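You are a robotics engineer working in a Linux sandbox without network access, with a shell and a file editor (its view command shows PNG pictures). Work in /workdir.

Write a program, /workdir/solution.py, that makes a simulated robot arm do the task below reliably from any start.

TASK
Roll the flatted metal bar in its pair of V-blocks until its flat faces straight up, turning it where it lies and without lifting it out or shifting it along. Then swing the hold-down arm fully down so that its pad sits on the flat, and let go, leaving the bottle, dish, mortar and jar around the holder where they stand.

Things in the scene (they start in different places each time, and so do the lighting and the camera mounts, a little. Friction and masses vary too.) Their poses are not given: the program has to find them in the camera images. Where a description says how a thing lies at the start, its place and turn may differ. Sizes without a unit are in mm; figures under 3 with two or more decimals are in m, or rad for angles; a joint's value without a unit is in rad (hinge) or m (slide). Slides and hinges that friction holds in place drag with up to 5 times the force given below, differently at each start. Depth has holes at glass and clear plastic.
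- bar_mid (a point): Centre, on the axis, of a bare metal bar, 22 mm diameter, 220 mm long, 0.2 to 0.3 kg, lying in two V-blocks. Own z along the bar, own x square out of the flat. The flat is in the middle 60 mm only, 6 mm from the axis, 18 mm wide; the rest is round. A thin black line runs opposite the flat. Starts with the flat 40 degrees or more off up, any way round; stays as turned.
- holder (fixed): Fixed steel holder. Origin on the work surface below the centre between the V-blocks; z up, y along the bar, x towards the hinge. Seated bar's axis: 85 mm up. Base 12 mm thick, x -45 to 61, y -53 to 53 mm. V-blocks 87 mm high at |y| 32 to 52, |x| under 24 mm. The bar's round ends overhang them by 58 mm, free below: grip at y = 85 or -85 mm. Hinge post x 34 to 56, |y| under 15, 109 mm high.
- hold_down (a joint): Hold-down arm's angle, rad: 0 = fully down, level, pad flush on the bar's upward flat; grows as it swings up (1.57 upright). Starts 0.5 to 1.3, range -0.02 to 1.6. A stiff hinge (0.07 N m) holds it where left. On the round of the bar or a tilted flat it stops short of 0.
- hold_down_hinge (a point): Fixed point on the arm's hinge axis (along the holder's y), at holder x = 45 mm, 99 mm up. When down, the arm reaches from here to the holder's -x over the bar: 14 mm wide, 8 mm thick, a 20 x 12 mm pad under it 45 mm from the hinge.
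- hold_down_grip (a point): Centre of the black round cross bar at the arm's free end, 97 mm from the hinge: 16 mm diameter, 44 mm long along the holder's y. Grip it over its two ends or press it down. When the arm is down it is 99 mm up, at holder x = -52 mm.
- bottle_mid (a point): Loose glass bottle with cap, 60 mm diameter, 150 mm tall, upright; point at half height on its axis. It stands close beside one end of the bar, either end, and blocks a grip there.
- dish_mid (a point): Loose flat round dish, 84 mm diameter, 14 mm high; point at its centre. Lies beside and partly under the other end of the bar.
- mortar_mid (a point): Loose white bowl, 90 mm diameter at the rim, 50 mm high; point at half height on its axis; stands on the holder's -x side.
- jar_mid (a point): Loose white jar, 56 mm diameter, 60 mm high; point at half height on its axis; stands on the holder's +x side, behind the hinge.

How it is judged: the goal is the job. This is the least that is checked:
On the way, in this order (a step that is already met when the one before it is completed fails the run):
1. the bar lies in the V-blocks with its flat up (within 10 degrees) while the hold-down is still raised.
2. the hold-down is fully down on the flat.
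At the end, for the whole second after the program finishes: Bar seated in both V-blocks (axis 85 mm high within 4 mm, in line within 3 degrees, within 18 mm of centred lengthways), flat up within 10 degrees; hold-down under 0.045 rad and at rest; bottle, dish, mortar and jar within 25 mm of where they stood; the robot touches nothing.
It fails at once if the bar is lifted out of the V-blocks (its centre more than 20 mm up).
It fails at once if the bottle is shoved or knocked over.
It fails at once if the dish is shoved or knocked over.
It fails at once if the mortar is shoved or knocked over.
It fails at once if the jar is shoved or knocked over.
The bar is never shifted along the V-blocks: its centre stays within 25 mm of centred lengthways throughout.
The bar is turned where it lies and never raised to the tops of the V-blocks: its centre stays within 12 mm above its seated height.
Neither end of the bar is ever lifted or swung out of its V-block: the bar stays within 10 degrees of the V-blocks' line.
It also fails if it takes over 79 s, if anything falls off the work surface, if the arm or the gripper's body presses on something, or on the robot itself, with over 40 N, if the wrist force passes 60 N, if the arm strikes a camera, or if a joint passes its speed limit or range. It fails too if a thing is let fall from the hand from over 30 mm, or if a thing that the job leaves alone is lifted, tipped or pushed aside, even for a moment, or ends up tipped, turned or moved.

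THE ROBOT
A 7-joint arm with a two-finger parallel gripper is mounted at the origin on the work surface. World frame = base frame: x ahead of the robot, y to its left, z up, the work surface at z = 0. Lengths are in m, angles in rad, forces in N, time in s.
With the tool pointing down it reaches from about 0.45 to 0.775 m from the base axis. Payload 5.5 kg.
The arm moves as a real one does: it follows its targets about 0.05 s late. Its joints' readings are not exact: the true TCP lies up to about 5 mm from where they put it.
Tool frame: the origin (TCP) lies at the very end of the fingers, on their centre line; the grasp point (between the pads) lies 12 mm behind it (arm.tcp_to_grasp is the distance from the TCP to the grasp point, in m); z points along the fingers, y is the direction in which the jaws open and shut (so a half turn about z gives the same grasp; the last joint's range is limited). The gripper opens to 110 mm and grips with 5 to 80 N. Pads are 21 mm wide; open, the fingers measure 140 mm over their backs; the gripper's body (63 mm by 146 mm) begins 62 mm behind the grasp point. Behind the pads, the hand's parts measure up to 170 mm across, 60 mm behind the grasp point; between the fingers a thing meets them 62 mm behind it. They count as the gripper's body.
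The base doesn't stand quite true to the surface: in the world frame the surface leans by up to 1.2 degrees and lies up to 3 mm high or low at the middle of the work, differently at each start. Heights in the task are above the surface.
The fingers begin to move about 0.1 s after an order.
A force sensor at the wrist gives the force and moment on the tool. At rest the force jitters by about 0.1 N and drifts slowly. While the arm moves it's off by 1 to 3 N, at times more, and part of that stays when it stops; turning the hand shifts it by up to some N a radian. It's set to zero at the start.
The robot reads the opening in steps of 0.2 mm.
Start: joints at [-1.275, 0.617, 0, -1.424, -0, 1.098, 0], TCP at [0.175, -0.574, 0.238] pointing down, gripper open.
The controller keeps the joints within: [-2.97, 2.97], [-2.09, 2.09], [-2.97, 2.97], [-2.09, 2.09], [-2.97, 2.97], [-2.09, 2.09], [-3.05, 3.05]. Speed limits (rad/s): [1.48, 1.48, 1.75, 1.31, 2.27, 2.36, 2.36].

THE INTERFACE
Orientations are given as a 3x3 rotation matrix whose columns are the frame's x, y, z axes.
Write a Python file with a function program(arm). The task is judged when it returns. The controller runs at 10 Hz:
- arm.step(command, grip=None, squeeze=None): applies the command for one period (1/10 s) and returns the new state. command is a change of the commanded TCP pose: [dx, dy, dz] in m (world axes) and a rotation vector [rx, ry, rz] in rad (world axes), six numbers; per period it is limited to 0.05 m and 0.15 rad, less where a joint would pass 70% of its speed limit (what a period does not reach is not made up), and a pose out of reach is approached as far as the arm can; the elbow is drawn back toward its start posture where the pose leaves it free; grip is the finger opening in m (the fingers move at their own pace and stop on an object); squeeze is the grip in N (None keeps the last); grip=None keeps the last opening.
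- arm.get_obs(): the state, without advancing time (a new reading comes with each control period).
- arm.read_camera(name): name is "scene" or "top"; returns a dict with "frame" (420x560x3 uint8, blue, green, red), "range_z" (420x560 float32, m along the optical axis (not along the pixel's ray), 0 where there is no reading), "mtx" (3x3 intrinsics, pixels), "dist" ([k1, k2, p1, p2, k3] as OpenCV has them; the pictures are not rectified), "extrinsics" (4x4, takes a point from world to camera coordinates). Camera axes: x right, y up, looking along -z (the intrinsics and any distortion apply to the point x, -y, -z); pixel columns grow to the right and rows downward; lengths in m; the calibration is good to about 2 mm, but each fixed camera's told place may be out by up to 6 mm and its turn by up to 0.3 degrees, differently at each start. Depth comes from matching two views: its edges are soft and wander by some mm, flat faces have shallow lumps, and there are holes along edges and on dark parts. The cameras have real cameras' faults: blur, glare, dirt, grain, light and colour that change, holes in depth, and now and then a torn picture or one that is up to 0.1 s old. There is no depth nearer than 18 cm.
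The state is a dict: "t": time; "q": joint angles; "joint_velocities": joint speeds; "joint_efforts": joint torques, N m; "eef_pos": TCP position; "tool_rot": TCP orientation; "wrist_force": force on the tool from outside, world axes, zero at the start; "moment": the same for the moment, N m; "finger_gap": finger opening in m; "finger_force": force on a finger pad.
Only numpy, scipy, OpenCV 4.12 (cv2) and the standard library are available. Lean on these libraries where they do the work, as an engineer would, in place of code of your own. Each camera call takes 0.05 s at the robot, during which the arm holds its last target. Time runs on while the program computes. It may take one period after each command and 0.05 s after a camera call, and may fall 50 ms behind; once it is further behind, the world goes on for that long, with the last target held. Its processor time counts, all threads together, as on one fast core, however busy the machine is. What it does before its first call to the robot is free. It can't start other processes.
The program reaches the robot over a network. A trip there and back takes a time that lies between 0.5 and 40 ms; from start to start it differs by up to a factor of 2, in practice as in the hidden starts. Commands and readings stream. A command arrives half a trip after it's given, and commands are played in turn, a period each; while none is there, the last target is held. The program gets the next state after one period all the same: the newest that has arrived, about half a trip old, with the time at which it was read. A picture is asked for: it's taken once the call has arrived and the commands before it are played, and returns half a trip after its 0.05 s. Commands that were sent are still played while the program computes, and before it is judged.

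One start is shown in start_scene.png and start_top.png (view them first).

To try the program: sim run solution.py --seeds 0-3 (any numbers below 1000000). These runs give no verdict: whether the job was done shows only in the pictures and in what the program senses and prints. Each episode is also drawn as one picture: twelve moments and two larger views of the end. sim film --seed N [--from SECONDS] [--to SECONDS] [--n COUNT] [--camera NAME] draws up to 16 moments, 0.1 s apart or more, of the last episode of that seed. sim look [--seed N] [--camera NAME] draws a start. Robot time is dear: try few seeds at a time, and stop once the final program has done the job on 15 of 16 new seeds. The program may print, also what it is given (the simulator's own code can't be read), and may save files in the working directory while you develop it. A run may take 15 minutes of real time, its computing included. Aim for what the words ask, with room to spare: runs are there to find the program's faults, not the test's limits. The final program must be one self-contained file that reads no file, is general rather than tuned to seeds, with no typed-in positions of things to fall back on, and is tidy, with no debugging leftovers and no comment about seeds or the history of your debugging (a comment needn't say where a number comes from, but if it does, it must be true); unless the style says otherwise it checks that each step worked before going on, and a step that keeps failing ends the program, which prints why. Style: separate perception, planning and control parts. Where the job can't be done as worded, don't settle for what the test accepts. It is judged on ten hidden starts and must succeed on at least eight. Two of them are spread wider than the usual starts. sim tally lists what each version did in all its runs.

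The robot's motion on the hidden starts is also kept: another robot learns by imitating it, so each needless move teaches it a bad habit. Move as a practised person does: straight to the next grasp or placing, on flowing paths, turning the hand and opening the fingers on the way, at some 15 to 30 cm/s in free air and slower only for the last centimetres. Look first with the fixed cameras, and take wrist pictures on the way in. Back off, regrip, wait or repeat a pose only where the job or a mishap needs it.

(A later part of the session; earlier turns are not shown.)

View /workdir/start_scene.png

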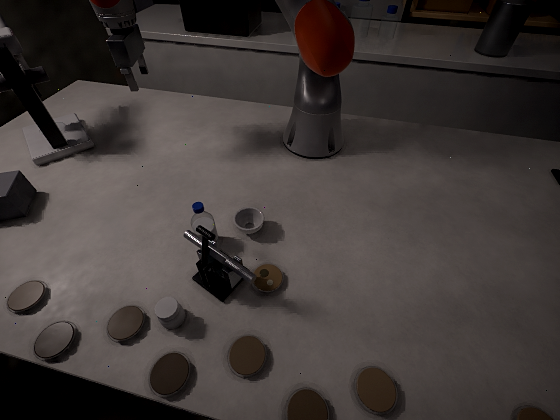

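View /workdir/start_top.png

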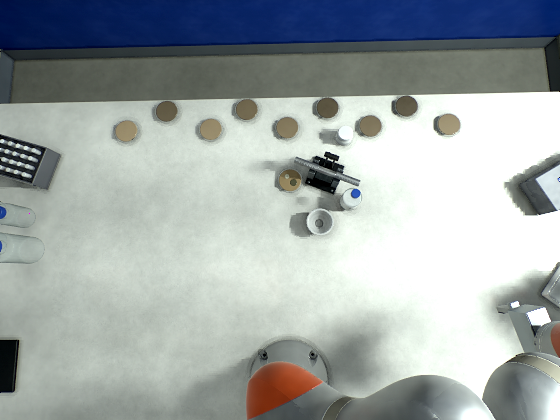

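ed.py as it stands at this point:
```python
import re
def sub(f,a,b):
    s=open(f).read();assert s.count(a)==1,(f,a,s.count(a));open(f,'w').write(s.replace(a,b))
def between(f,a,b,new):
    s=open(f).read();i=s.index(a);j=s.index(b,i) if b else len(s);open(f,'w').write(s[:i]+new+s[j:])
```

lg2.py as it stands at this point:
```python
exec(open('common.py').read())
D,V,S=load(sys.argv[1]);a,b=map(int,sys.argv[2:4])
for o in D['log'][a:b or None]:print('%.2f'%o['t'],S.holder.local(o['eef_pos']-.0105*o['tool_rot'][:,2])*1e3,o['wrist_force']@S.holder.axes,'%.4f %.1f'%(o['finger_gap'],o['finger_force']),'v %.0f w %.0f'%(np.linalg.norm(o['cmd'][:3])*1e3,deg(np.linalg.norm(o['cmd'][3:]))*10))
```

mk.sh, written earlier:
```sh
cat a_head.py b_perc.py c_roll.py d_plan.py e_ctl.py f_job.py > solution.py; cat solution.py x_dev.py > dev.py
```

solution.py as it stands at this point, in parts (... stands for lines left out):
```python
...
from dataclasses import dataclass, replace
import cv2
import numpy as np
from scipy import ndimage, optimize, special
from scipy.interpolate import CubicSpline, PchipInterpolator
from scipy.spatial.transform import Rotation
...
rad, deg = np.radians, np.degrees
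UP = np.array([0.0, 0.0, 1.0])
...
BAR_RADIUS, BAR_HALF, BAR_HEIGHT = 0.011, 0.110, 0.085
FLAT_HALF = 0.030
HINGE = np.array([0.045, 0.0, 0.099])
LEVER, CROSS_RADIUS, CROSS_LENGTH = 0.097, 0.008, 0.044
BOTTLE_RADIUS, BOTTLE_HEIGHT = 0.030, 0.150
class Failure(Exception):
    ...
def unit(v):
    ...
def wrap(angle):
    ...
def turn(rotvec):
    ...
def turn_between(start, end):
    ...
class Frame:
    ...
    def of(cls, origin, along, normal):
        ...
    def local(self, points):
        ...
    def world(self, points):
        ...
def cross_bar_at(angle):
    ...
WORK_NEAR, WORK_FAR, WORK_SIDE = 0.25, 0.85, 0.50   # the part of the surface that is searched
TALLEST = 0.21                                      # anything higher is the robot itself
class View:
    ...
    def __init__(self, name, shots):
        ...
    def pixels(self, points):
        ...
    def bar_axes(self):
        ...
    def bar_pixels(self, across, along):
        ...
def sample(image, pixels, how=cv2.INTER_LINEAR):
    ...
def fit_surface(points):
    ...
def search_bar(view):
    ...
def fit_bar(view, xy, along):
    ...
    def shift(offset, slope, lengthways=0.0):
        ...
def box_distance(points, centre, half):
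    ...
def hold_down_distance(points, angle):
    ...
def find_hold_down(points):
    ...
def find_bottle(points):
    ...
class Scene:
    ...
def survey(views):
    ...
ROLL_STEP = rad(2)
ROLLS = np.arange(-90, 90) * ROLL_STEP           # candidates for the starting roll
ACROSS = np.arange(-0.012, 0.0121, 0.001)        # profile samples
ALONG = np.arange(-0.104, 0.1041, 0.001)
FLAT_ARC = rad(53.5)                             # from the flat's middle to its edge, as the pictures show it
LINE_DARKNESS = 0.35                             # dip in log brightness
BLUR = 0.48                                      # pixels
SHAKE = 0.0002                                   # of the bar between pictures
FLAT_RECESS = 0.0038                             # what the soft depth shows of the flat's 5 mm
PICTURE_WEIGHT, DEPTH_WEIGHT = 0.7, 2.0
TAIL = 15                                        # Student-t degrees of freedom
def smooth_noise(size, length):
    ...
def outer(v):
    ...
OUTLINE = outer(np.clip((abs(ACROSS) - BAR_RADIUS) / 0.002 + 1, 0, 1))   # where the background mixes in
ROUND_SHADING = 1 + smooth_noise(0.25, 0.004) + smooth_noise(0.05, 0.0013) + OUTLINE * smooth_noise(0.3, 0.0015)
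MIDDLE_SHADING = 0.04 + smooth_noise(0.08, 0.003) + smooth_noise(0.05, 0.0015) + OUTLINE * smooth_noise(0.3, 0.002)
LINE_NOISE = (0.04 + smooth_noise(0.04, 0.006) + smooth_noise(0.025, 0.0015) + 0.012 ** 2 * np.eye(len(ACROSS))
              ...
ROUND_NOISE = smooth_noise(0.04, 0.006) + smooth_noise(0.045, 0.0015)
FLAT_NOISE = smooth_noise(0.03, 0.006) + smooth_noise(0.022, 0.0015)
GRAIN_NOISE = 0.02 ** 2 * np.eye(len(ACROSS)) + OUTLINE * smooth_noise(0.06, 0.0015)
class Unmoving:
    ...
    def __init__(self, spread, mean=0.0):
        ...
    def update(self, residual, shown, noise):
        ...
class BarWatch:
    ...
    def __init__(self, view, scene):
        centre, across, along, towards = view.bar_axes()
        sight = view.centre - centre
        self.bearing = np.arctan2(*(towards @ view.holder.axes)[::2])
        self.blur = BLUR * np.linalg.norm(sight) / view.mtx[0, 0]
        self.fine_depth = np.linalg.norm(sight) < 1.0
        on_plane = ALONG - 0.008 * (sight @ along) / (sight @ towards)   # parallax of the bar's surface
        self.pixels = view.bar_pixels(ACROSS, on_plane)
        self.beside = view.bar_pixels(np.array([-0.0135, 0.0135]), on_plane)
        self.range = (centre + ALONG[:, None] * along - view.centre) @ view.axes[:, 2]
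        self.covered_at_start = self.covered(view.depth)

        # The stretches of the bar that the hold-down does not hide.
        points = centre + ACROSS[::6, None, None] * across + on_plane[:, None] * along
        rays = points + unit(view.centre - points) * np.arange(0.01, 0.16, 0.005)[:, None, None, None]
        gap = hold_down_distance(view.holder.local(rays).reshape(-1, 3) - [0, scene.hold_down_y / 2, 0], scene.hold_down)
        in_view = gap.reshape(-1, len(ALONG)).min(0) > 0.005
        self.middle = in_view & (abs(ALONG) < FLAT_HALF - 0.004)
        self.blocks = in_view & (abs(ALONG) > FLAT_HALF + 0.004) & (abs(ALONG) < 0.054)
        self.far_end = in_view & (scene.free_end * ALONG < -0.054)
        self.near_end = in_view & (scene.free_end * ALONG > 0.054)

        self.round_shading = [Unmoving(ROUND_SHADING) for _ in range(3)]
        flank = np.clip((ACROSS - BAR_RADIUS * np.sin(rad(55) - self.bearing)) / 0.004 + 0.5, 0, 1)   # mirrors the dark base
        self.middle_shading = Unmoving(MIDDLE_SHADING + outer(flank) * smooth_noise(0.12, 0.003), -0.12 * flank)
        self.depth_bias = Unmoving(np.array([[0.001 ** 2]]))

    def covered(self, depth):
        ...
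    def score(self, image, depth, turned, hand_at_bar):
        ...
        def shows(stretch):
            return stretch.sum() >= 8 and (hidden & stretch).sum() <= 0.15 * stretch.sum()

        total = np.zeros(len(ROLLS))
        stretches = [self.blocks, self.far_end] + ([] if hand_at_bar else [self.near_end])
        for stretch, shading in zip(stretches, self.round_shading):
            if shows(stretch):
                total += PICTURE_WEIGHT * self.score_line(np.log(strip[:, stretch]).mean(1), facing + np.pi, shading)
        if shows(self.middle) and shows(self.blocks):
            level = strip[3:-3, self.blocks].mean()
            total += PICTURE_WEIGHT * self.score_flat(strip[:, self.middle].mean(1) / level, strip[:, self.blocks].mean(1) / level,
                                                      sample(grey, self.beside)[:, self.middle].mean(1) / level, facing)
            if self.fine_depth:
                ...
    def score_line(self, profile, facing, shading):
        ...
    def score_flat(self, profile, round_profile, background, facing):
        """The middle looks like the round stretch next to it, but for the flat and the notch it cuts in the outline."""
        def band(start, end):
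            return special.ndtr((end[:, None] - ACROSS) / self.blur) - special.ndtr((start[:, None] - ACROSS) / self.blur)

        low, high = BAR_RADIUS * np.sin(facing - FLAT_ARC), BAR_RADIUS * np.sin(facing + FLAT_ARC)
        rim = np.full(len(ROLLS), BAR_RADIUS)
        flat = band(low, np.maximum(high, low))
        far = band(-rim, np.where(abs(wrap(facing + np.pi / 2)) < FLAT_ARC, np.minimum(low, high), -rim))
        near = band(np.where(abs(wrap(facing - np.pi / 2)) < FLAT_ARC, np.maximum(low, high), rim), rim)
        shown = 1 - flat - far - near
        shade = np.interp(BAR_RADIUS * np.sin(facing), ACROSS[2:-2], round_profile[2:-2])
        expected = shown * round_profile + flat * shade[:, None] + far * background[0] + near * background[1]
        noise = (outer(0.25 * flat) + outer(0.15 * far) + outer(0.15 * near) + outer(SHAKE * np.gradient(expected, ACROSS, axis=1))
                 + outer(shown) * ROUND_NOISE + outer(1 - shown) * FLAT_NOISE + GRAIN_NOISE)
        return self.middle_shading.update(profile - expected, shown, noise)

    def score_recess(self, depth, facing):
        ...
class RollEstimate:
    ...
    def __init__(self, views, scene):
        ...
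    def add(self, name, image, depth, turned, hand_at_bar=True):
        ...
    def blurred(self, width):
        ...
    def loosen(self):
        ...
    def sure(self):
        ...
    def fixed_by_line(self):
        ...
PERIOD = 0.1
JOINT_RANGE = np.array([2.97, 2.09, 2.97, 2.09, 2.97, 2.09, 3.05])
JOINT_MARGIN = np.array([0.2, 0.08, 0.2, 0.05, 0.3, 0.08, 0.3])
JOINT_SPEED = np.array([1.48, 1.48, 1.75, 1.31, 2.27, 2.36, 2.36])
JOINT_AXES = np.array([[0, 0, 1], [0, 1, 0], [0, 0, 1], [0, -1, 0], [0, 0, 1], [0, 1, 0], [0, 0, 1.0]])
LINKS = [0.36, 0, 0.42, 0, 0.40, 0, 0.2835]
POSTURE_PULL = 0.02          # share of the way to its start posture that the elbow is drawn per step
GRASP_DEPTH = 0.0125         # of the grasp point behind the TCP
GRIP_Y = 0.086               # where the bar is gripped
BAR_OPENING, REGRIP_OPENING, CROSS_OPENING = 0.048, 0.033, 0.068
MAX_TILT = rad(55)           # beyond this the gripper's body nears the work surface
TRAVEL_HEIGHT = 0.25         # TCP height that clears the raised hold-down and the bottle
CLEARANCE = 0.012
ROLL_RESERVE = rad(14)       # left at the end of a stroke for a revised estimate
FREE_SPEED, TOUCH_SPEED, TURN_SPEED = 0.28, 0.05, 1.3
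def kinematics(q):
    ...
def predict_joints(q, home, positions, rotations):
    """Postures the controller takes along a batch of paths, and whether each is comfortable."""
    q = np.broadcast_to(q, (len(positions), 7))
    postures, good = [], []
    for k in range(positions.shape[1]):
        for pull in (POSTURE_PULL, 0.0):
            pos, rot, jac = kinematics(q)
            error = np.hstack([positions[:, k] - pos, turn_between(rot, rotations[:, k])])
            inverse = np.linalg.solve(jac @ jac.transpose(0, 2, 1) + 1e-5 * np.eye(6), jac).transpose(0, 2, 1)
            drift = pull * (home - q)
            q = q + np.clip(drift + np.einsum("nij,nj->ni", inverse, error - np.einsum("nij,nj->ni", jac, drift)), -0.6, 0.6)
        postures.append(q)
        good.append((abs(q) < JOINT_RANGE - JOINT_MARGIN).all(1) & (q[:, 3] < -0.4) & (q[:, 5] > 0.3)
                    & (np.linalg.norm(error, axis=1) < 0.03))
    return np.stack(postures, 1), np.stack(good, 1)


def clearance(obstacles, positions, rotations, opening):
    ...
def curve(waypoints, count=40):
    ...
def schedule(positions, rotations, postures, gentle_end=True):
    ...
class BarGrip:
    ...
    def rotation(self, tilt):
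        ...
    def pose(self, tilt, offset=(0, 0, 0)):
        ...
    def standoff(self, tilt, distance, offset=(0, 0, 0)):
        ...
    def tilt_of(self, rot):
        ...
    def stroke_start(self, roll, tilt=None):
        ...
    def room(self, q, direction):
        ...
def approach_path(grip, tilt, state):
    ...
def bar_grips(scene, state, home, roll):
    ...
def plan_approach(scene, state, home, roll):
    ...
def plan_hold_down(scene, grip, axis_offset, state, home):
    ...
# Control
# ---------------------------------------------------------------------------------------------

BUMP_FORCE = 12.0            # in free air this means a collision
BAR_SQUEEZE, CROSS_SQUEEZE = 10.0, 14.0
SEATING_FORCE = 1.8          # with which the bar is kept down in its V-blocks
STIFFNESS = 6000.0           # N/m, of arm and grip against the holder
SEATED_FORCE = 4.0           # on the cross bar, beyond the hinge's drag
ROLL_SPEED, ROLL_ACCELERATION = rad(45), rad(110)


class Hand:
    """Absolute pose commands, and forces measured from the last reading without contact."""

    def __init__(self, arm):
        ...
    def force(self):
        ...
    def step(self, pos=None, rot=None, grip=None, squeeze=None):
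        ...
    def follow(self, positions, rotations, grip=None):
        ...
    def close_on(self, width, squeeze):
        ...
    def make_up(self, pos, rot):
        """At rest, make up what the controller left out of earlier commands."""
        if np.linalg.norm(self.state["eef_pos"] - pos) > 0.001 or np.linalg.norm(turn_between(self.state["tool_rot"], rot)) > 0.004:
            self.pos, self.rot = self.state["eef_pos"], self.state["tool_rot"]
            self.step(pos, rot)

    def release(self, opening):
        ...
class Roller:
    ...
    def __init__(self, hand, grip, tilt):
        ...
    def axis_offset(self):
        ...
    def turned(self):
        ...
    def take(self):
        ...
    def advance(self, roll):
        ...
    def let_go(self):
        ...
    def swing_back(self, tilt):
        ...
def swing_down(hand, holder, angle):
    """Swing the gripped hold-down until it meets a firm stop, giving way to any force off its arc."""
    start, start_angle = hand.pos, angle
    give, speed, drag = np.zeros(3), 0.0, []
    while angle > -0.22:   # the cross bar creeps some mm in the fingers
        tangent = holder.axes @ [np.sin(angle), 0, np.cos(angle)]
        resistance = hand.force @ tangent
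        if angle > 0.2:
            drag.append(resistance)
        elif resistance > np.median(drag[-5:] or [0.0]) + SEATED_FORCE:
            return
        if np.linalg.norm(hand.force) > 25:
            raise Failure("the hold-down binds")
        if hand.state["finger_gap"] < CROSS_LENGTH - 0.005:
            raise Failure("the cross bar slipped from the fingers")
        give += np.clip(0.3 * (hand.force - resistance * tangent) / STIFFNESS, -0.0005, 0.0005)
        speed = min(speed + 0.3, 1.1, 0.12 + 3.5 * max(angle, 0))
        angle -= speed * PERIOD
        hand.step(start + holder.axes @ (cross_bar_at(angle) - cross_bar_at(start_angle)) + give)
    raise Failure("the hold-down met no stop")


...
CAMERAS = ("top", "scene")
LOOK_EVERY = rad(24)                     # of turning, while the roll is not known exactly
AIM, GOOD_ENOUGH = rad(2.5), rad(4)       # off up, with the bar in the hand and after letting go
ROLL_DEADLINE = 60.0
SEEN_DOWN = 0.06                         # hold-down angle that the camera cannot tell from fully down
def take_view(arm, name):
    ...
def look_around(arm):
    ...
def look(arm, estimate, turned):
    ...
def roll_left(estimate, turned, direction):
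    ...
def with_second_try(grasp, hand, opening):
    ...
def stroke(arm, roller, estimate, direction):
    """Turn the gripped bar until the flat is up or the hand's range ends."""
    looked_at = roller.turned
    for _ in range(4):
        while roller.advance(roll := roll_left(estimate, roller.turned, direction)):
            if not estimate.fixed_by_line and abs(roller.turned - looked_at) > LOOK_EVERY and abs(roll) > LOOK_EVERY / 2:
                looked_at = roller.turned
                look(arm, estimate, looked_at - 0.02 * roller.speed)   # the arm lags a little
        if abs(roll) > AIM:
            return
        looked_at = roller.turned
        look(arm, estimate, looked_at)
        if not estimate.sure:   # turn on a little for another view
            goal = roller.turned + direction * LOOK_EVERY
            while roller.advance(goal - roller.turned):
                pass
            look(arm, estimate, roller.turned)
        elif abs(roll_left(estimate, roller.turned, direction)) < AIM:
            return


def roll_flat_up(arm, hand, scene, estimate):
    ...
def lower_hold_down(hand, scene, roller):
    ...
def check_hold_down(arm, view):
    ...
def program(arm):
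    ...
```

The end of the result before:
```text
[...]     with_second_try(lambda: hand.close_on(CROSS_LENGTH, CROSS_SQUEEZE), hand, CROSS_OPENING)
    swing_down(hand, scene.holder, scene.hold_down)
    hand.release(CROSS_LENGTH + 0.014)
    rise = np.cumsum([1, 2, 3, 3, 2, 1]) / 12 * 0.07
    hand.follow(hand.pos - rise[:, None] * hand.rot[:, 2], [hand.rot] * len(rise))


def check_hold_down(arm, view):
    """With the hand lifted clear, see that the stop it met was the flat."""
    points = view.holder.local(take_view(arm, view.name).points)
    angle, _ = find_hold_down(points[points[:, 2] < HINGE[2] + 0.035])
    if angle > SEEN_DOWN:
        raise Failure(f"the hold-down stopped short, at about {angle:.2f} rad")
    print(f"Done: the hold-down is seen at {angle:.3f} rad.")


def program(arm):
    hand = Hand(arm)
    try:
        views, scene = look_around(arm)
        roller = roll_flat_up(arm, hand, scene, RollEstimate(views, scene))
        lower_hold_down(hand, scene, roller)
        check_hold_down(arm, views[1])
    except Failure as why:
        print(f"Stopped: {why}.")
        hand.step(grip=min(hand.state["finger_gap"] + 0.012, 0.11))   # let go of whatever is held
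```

```bash
cd /workdir; python3 - <<'E'
from ed import *
sub('d_plan.py','(q[:, 5] > 0.3)','(abs(q[:, 5]) > 0.3)')
sub('d_plan.py','''and whether each is comfortable."""''','''and whether each is comfortable.

    Comfortable means inside the joints' ranges, with neither the elbow nor the wrist stretched straight.
    """''')
sub('e_ctl.py','''        if np.linalg.norm(self.state["eef_pos"] - pos) > 0.001 or np.linalg.norm(turn_between(self.state["tool_rot"], rot)) > 0.004:
            self.pos, self.rot = self.state["eef_pos"], self.state["tool_rot"]
''','''        true_pos, true_rot = self.state["eef_pos"], self.state["tool_rot"]
        if np.linalg.norm(true_pos - pos) > 0.001 or np.linalg.norm(turn_between(true_rot, rot)) > 0.004:
            self.pos, self.rot = true_pos, true_rot
''')
sub('e_ctl.py','SEATED_FORCE = 4.0           #','STOP_FORCE = 4.0             #');sub('e_ctl.py','+ SEATED_FORCE','+ STOP_FORCE')
sub('e_ctl.py','''else 0.0
        slack''','''else 0.0   # a loose thing yields to the first finger
        slack''')
between('c_roll.py','            total += PICTURE_WEIGHT * self.score_flat','            if self.fine_depth','''            middle, blocks = strip[:, self.middle].mean(1) / level, strip[:, self.blocks].mean(1) / level
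            background = sample(grey, self.beside)[:, self.middle].mean(1) / level
            total += PICTURE_WEIGHT * self.score_flat(middle, blocks, background, facing)
''')
sub('c_roll.py',''' + outer(SHAKE * np.gradient(expected, ACROSS, axis=1))
''','''
                 + outer(SHAKE * np.gradient(expected, ACROSS, axis=1))
''')
sub('c_roll.py','np.linalg.norm(sight) < 1.0','np.linalg.norm(sight) < 1.0   # from further off, depth is too coarse for the flat')
sub('f_job.py','''            if not estimate.fixed_by_line and abs(roller.turned - looked_at) > LOOK_EVERY and abs(roll) > LOOK_EVERY / 2:
''','''            due = abs(roller.turned - looked_at) > (LOOK_EVERY if estimate.sure else LOOK_EVERY / 2)
            if due and not estimate.fixed_by_line and abs(roll) > LOOK_EVERY / 2:
''')
sub('f_job.py','rad(4)       #','rad(4)      #')
E
sh mk.sh; python3 t5.py; sim run solution.py --seeds 100-103
```

```text
[[ 35.    23.    23.    10.19   9.38]
 [ 60.    30.    23.    10.83   9.68]
 [ 85.    40.    24.    12.19   9.77]
 [110.    47.1   26.    13.1    9.88]
 [110.    52.    30.    13.73  10.01]]
seed 100: ran (20.37 s, 0.36 s of it while the program computed)
  peaks (forces smoothed over 0.04 s; joint_speed as a share of its limit): {'wrist_N': 15.45, 'joint_speed': 0.56}
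  printed:
    Turned the bar by -123 degrees; the flat is seen 1.7 degrees off up.
    Done: the hold-down is seen at -0.024 rad.
seed 101: ran (21.13 s, 0.37 s of it while the program computed)
  peaks (forces smoothed over 0.04 s; joint_speed as a share of its limit): {'wrist_N': 19.67, 'joint_speed': 0.59}
  printed:
    Turned the bar by 131 degrees; the flat is seen 1.2 degrees off up.
    Done: the hold-down is seen at -0.013 rad.
seed 102: ran (20.12 s, 0.33 s of it while the program computed)
  peaks (forces smoothed over 0.04 s; joint_speed as a share of its limit): {'wrist_N': 17.45, 'joint_speed': 0.55}
  printed:
    Turned the bar by -138 degrees; the flat is seen 2.0 degrees off up.
    Done: the hold-down is seen at -0.022 rad.
seed 103: ran (21.92 s, 0.34 s of it while the program computed)
  peaks (forces smoothed over 0.04 s; joint_speed as a share of its limit): {'wrist_N': 17.81, 'joint_speed': 0.56}
  printed:
    Turned the bar by 114 degrees; the flat is seen 0.7 degrees off up.
    Done: the hold-down is seen at -0.032 rad.
seed 100 drawn, picture: /workdir/pics/film_38_100.png
seed 101 drawn, picture: /workdir/pics/film_38_101.png
seed 102 drawn, picture: /workdir/pics/film_38_102.png
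seed 103 drawn, picture: /workdir/pics/film_38_103.png
4 run
```

View /workdir/pics/film_38_101.png

```bash
cd /workdir; sim run solution.py --seeds 104-109 | grep -v drawn
```

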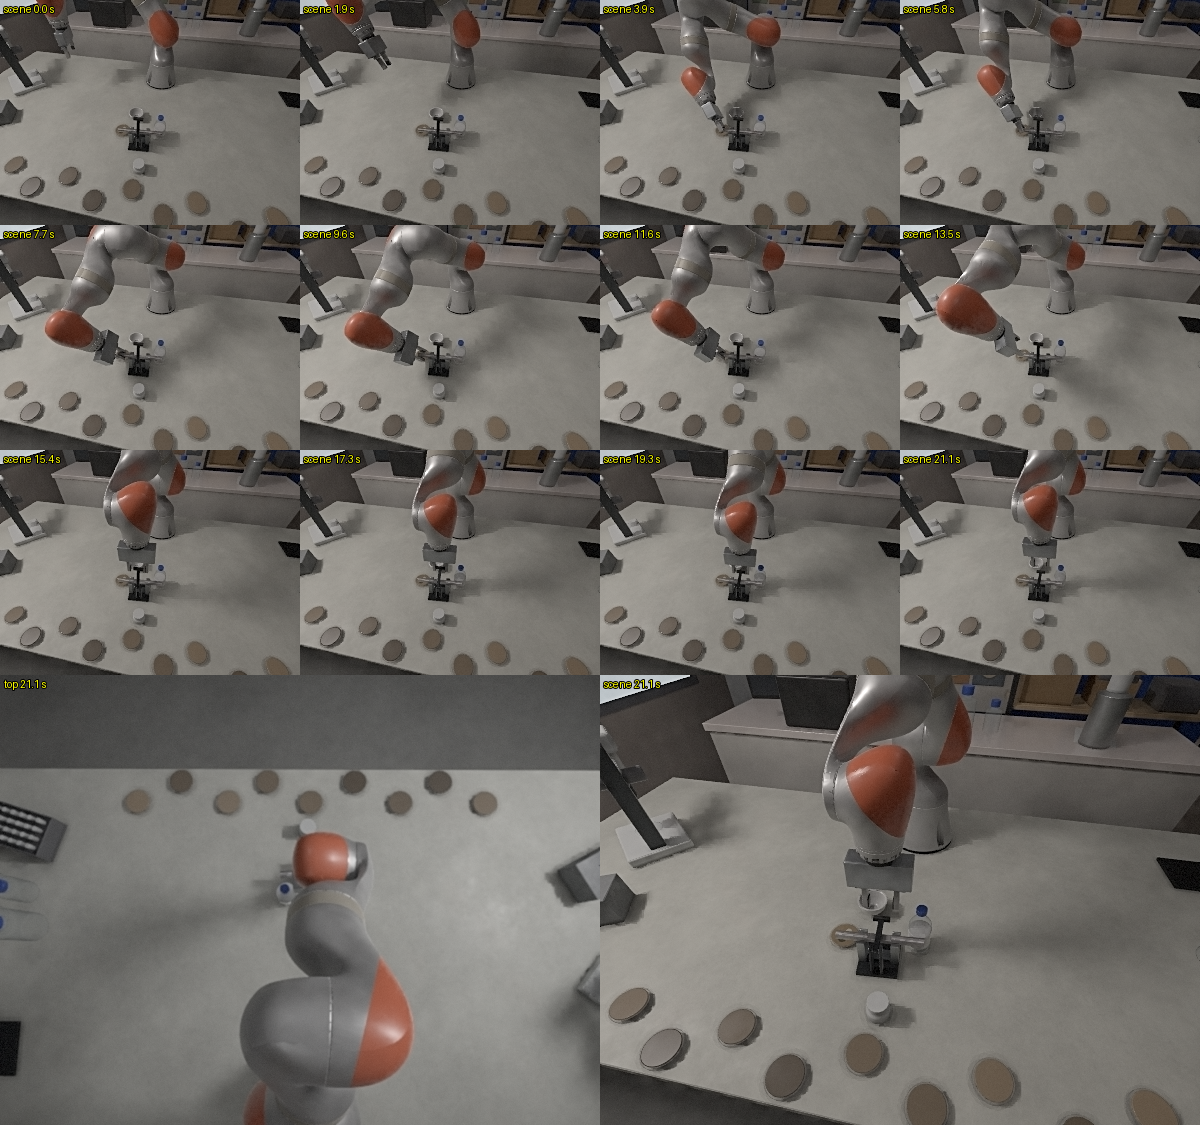

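```text
seed 104: ran (23.67 s, 0.3 s of it while the program computed)
  peaks (forces smoothed over 0.04 s; joint_speed as a share of its limit): {'wrist_N': 18.58, 'joint_speed': 0.59}
  printed:
    Turned the bar by 168 degrees; the flat is seen 0.0 degrees off up.
    Done: the hold-down is seen at -0.021 rad.
seed 105: ran (22.21 s, 0.33 s of it while the program computed)
  peaks (forces smoothed over 0.04 s; joint_speed as a share of its limit): {'wrist_N': 20.02, 'joint_speed': 0.58}
  printed:
    Turned the bar by 119 degrees; the flat is seen 0.8 degrees off up.
    Done: the hold-down is seen at -0.013 rad.
seed 106: ran (16.32 s, 0.33 s of it while the program computed)
  peaks (forces smoothed over 0.04 s; joint_speed as a share of its limit): {'wrist_N': 13.31, 'joint_speed': 0.42}
  printed:
    Turned the bar by -54 degrees; the flat is seen 2.4 degrees off up.
    Done: the hold-down is seen at -0.013 rad.
seed 107: ran (21.22 s, 0.33 s of it while the program computed)
  peaks (forces smoothed over 0.04 s; joint_speed as a share of its limit): {'wrist_N': 14.71, 'joint_speed': 0.56}
  printed:
    Turned the bar by -104 degrees; the flat is seen 1.8 degrees off up.
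    Done: the hold-down is seen at -0.035 rad.
seed 108: ran (22.7 s, 0.33 s of it while the program computed)
  peaks (forces smoothed over 0.04 s; joint_speed as a share of its limit): {'wrist_N': 18.65, 'joint_speed': 0.59}
  printed:
    Turned the bar by 165 degrees; the flat is seen 0.6 degrees off up.
    Done: the hold-down is seen at -0.023 rad.
seed 109: ran (23.77 s, 0.3 s of it while the program computed)
  peaks (forces smoothed over 0.04 s; joint_speed as a share of its limit): {'wrist_N': 18.01, 'joint_speed': 0.59}
  printed:
    Turned the bar by 176 degrees; the flat is seen 0.0 degrees off up.
    Done: the hold-down is seen at -0.016 rad.
6 run
```

```bash
cd /workdir; sim run solution.py --seeds 110-115 | grep -v drawn; sim tally; grep -nE "seed|PAR|pickle|open\(" solution.py; wc -l solution.py; python3 - <<'E'
import ast,re
s=open('solution.py').read();t=ast.parse(s)
names={n.name for n in ast.walk(t) if isinstance(n,(ast.FunctionDef,ast.ClassDef))}|{n.id for n in ast.walk(t) if isinstance(n,ast.Name) and n.id.isupper()}
print([n for n in names if len(re.findall(r'\b'+n+r'\b',s))<2])
E
```

```text
seed 110: ran (21.07 s, 0.37 s of it while the program computed)
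  peaks (forces smoothed over 0.04 s; joint_speed as a share of its limit): {'wrist_N': 20.26, 'joint_speed': 0.58}
  printed:
    Turned the bar by -116 degrees; the flat is seen 2.4 degrees off up.
    Done: the hold-down is seen at -0.026 rad.
seed 111: ran (20.43 s, 0.36 s of it while the program computed)
  peaks (forces smoothed over 0.04 s; joint_speed as a share of its limit): {'wrist_N': 11.61, 'joint_speed': 0.58}
  printed:
    Turned the bar by 123 degrees; the flat is seen 2.2 degrees off up.
    Done: the hold-down is seen at 0.002 rad.
seed 112: ran (17.52 s, 0.35 s of it while the program computed)
  peaks (forces smoothed over 0.04 s; joint_speed as a share of its limit): {'wrist_N': 19.2, 'joint_speed': 0.52}
  printed:
    Turned the bar by 90 degrees; the flat is seen 0.1 degrees off up.
    Done: the hold-down is seen at -0.028 rad.
seed 113: ran (22.73 s, 0.36 s of it while the program computed)
  peaks (forces smoothed over 0.04 s; joint_speed as a share of its limit): {'wrist_N': 16.98, 'joint_speed': 0.57}
  printed:
    Turned the bar by 148 degrees; the flat is seen 0.0 degrees off up.
    Done: the hold-down is seen at -0.005 rad.
seed 114: ran (16.82 s, 0.33 s of it while the program computed)
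  peaks (forces smoothed over 0.04 s; joint_speed as a share of its limit): {'wrist_N': 19.99, 'joint_speed': 0.48}
  printed:
    Turned the bar by -48 degrees; the flat is seen 2.9 degrees off up.
    Done: the hold-down is seen at -0.023 rad.
seed 115: ran (21.52 s, 0.33 s of it while the program computed)
  peaks (forces smoothed over 0.04 s; joint_speed as a share of its limit): {'wrist_N': 15.15, 'joint_speed': 0.59}
  printed:
    Turned the bar by -93 degrees; the flat is seen 2.2 degrees off up.
    Done: the hold-down is seen at -0.023 rad.
6 run
version 1, cap.py: 1 runs, on seeds 0; peak wrist force 0 N, highest fall 0 mm, largest shift of a thing to be left alone 0 mm
version 2, cap.py: 9 runs, on seeds 1-9; peak wrist force 0 N, highest fall 0 mm, largest shift of a thing to be left alone 0 mm
version 3, ex1.py: 1 runs, on seeds 3; peak wrist force 12 N, highest fall 0 mm, largest shift of a thing to be left alone 0 mm
version 4, col.py: 1 runs, on seeds 1; peak wrist force 5 N, highest fall 0 mm, largest shift of a thing to be left alone 0 mm
version 5, col.py: 4 runs, on seeds 2,5-7; peak wrist force 6 N, highest fall 0 mm, largest shift of a thing to be left alone 0 mm
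version 6, col.py: 3 runs, on seeds 0,10-11; peak wrist force 7 N, highest fall 0 mm, largest shift of a thing to be left alone 0 mm
version 7, dev.py: 2 runs, on seeds 12-13; peak wrist force 17 N, highest fall 0 mm, largest shift of a thing to be left alone 0 mm
version 8, dev.py: 4 runs, on seeds 14-17; peak wrist force 22 N, highest fall 0 mm, largest shift of a thing to be left alone 0 mm
version 9, audit.py: 3 runs, on seeds 13-15; peak wrist force 6 N, highest fall 0 mm, largest shift of a thing to be left alone 0 mm
version 10, dev.py: 4 runs, on seeds 18-21; peak wrist force 21 N, highest fall 0 mm, largest shift of a thing to be left alone 0 mm
version 11, audit.py: 2 runs, on seeds 12-13; peak wrist force 5 N, highest fall 0 mm, largest shift of a thing to be left alone 0 mm
version 12, solution.py as it stands: 16 runs, on seeds 100-115; peak wrist force 20 N, highest fall 0 mm, largest shift of a thing to be left alone 0 mm
1001 solution.py
[]
```

```bash
cd /workdir; python3 - <<'E'
import cv2,glob,numpy as np
T=[]
for s in range(100,116):
    a=cv2.imread(sorted(glob.glob(f'pics/film_*_{s}.png'))[-1])[675:,600:][130:400,130:470];a=(255*(a/np.percentile(a,99.7)).clip(0,1)**.8).astype(np.uint8);a=cv2.resize(a,None,fx=1.45,fy=1.45,interpolation=2);cv2.putText(a,str(s),(4,18),0,.6,(0,255,255),2);T.append(a)
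cv2.imwrite('v.png',np.vstack([np.hstack(T[i:i+4]) for i in range(0,16,4)]))
E
sim run dev.py --seeds 111-111 | grep -v drawn; python3 lg2.py $(ls -t data/g*|head -1) -38 0
```

View /workdir/v.png

```text
seed 111: ran (20.37 s, 0.3 s of it while the program computed)
  peaks (forces smoothed over 0.04 s; joint_speed as a share of its limit): {'wrist_N': 11.3, 'joint_speed': 0.58}
  printed:
    holder [ 0.577 -0.161  0.002] yaw -8 hd 0.85 end 1 lean 45 flip -1 range -50 55 tilt -45 roll 120
    Turned the bar by 123 degrees; the flat is seen 2.4 degrees off up.
    Done: the hold-down is seen at -0.002 rad.
    start -120.3(1.00) 100:-122.8(1.00) 123:-121.2(1.00) 123:-120.4(1.00)
1 run
15.22 [-16.54   4.53 171.37] [-0.07  0.28  0.11] 0.0679 0.0 v 2 w 0
15.32 [-16.46   4.63 170.67] [-0.03  0.4   0.09] 0.0679 0.0 v 0 w 0
15.42 [-16.44   4.61 170.7 ] [-0.23  0.14  0.27] 0.0654 0.0 v 0 w 0
15.52 [-16.43   4.59 170.73] [0.01 0.16 0.23] 0.0623 0.0 v 0 w 0
15.62 [-16.44   4.6  170.73] [-0.26  0.11  0.17] 0.0594 0.0 v 0 w 0
15.72 [-16.43   4.58 170.74] [-0.1   0.17  0.37] 0.0564 0.0 v 0 w 0
15.82 [-16.4    4.61 170.76] [-0.18  0.22  0.26] 0.0534 0.0 v 0 w 0
15.92 [-16.41   4.6  170.75] [-0.11  0.26  0.21] 0.0503 0.0 v 0 w 0
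16.02 [-16.43   4.6  170.73] [-0.18  0.14  0.23] 0.0474 0.0 v 0 w 0
16.12 [-16.45   5.27 170.67] [-0.86 10.41  2.61] 0.0445 5.0 v 0 w 0
16.22 [-16.43   5.77 170.71] [-1.05  4.01  1.4 ] 0.0439 5.0 v 1 w 0
16.32 [-16.45   5.85 170.73] [-0.4   1.48 -0.02] 0.0441 1.3 v 0 w 0
16.42 [-16.45   5.87 170.7 ] [-0.35  2.03  0.12] 0.0438 14.0 v 0 w 0
16.52 [-17.49   5.9  169.76] [-0.57  2.17  4.38] 0.0438 14.0 v 3 w 0
16.62 [-20.62   5.92 166.83] [0.29 1.74 3.89] 0.0438 14.0 v 6 w 0
16.72 [-25.67   5.95 161.52] [-0.32  0.86  4.3 ] 0.0438 14.0 v 9 w 0
16.82 [-31.76   5.91 153.84] [-1.39  0.16  4.23] 0.0438 14.0 v 11 w 0
16.92 [-37.58   5.92 144.79] [-2.39 -0.37  4.11] 0.0438 14.0 v 11 w 0
17.02 [-42.35   5.89 135.22] [-2.93  0.43  4.02] 0.0438 14.0 v 11 w 0
17.12 [-46.07   5.91 125.19] [-3.65  0.26  4.5 ] 0.0438 14.0 v 11 w 0
17.22 [-48.56   5.93 115.75] [-3.54 -0.43  3.83] 0.0438 14.0 v 9 w 0
17.32 [-49.77   5.91 108.66] [-2.76 -0.8   2.41] 0.0438 14.0 v 6 w 0
17.42 [-50.34   5.89 104.03] [-2.81 -0.08  2.69] 0.0438 14.0 v 4 w 0
17.52 [-50.59   5.89 101.03] [-2.96  0.25  2.62] 0.0438 14.0 v 2 w 0
17.62 [-50.71   5.92  99.07] [-2.25  0.51  2.61] 0.0438 14.0 v 2 w 0
17.72 [-50.8    5.9   97.75] [-1.67  0.4   2.56] 0.0438 14.0 v 1 w 0
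17.82 [-50.83   5.92  96.6 ] [-1.69  0.54  2.86] 0.0438 14.0 v 1 w 0
17.92 [-50.88   5.93  95.44] [-1.52  0.25  2.95] 0.0438 14.0 v 1 w 0
18.02 [-50.88   5.94  94.27] [-1.77  0.37  2.6 ] 0.0438 14.0 v 1 w 0
18.12 [-50.89   5.95  93.16] [-3.03  0.51  7.82] 0.0438 14.0 v 1 w 0
18.22 [-50.91   5.93  92.69] [-4.06  1.23 11.21] 0.0438 14.0 v 0 w 0
18.32 [-50.87   5.97  92.52] [-0.24  0.17  0.2 ] 0.0556 0.0 v 0 w 0
18.42 [-51.03   6.03  95.42] [-0.25  0.15 -0.41] 0.0578 0.0 v 6 w 0
18.52 [-50.99   6.03 104.33] [-0.26  0.36  0.02] 0.0579 0.0 v 12 w 0
18.62 [-50.99   6.   119.09] [-0.25  0.43 -0.53] 0.0581 0.0 v 18 w 0
18.72 [-50.84   5.97 136.76] [ 0.06  0.01 -0.49] 0.0581 0.0 v 17 w 0
18.82 [-50.72   5.88 151.42] [-0.07  0.13 -0.04] 0.0581 0.0 v 12 w 0
18.92 [-50.72   5.89 160.03] [ 0.26  0.22 -0.07] 0.0581 0.0 v 6 w 0
```

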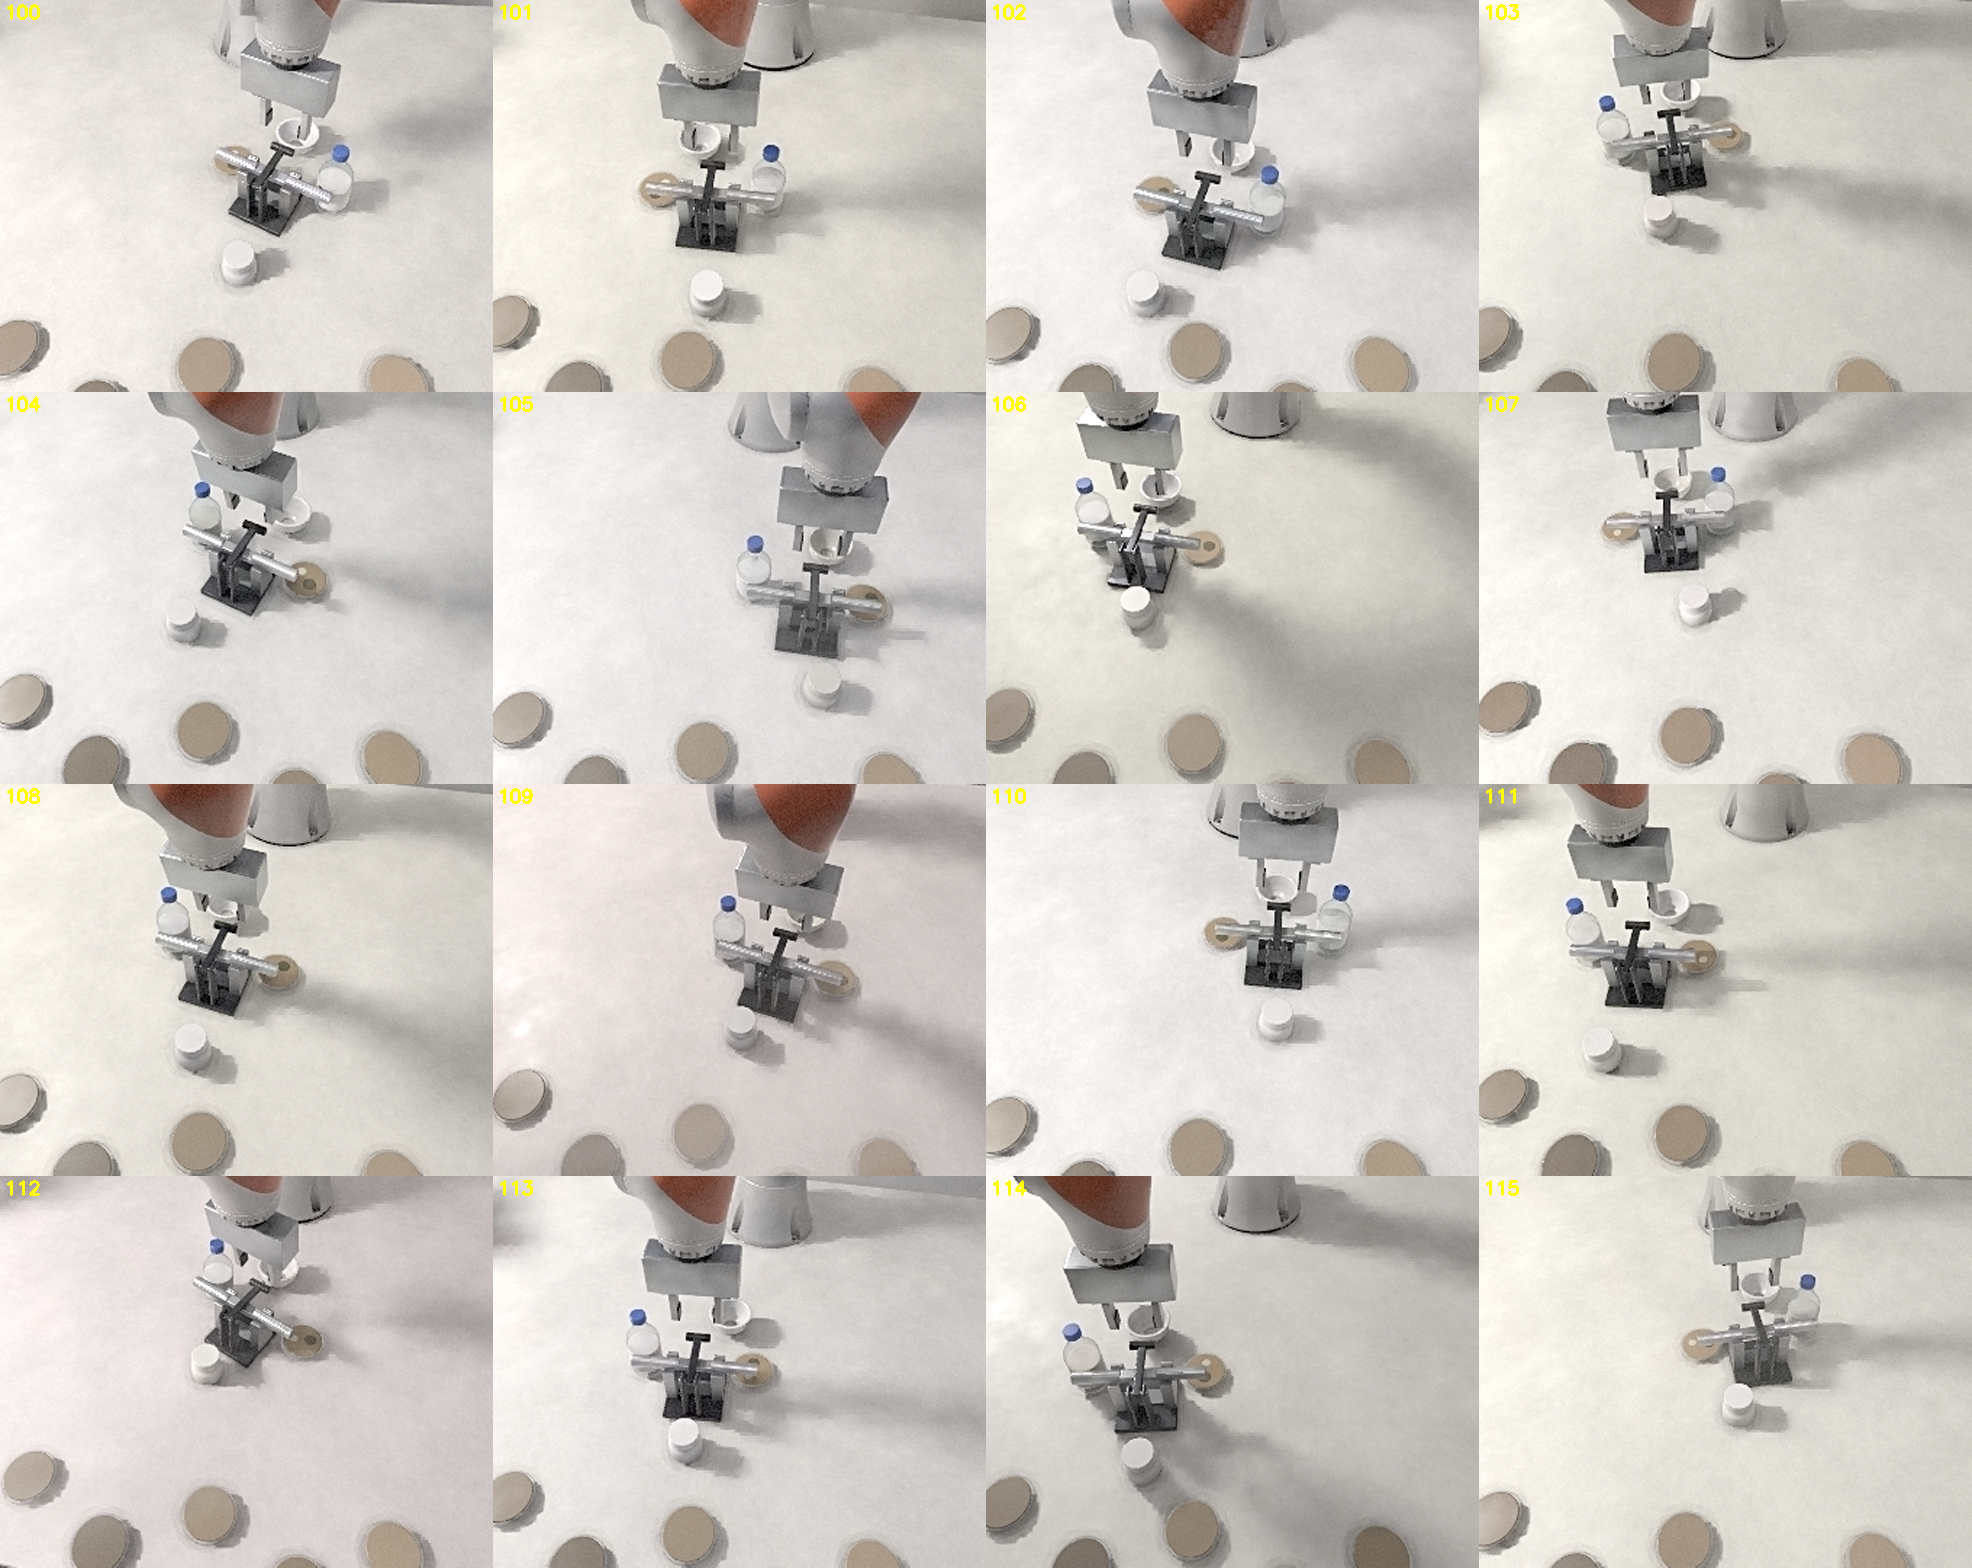

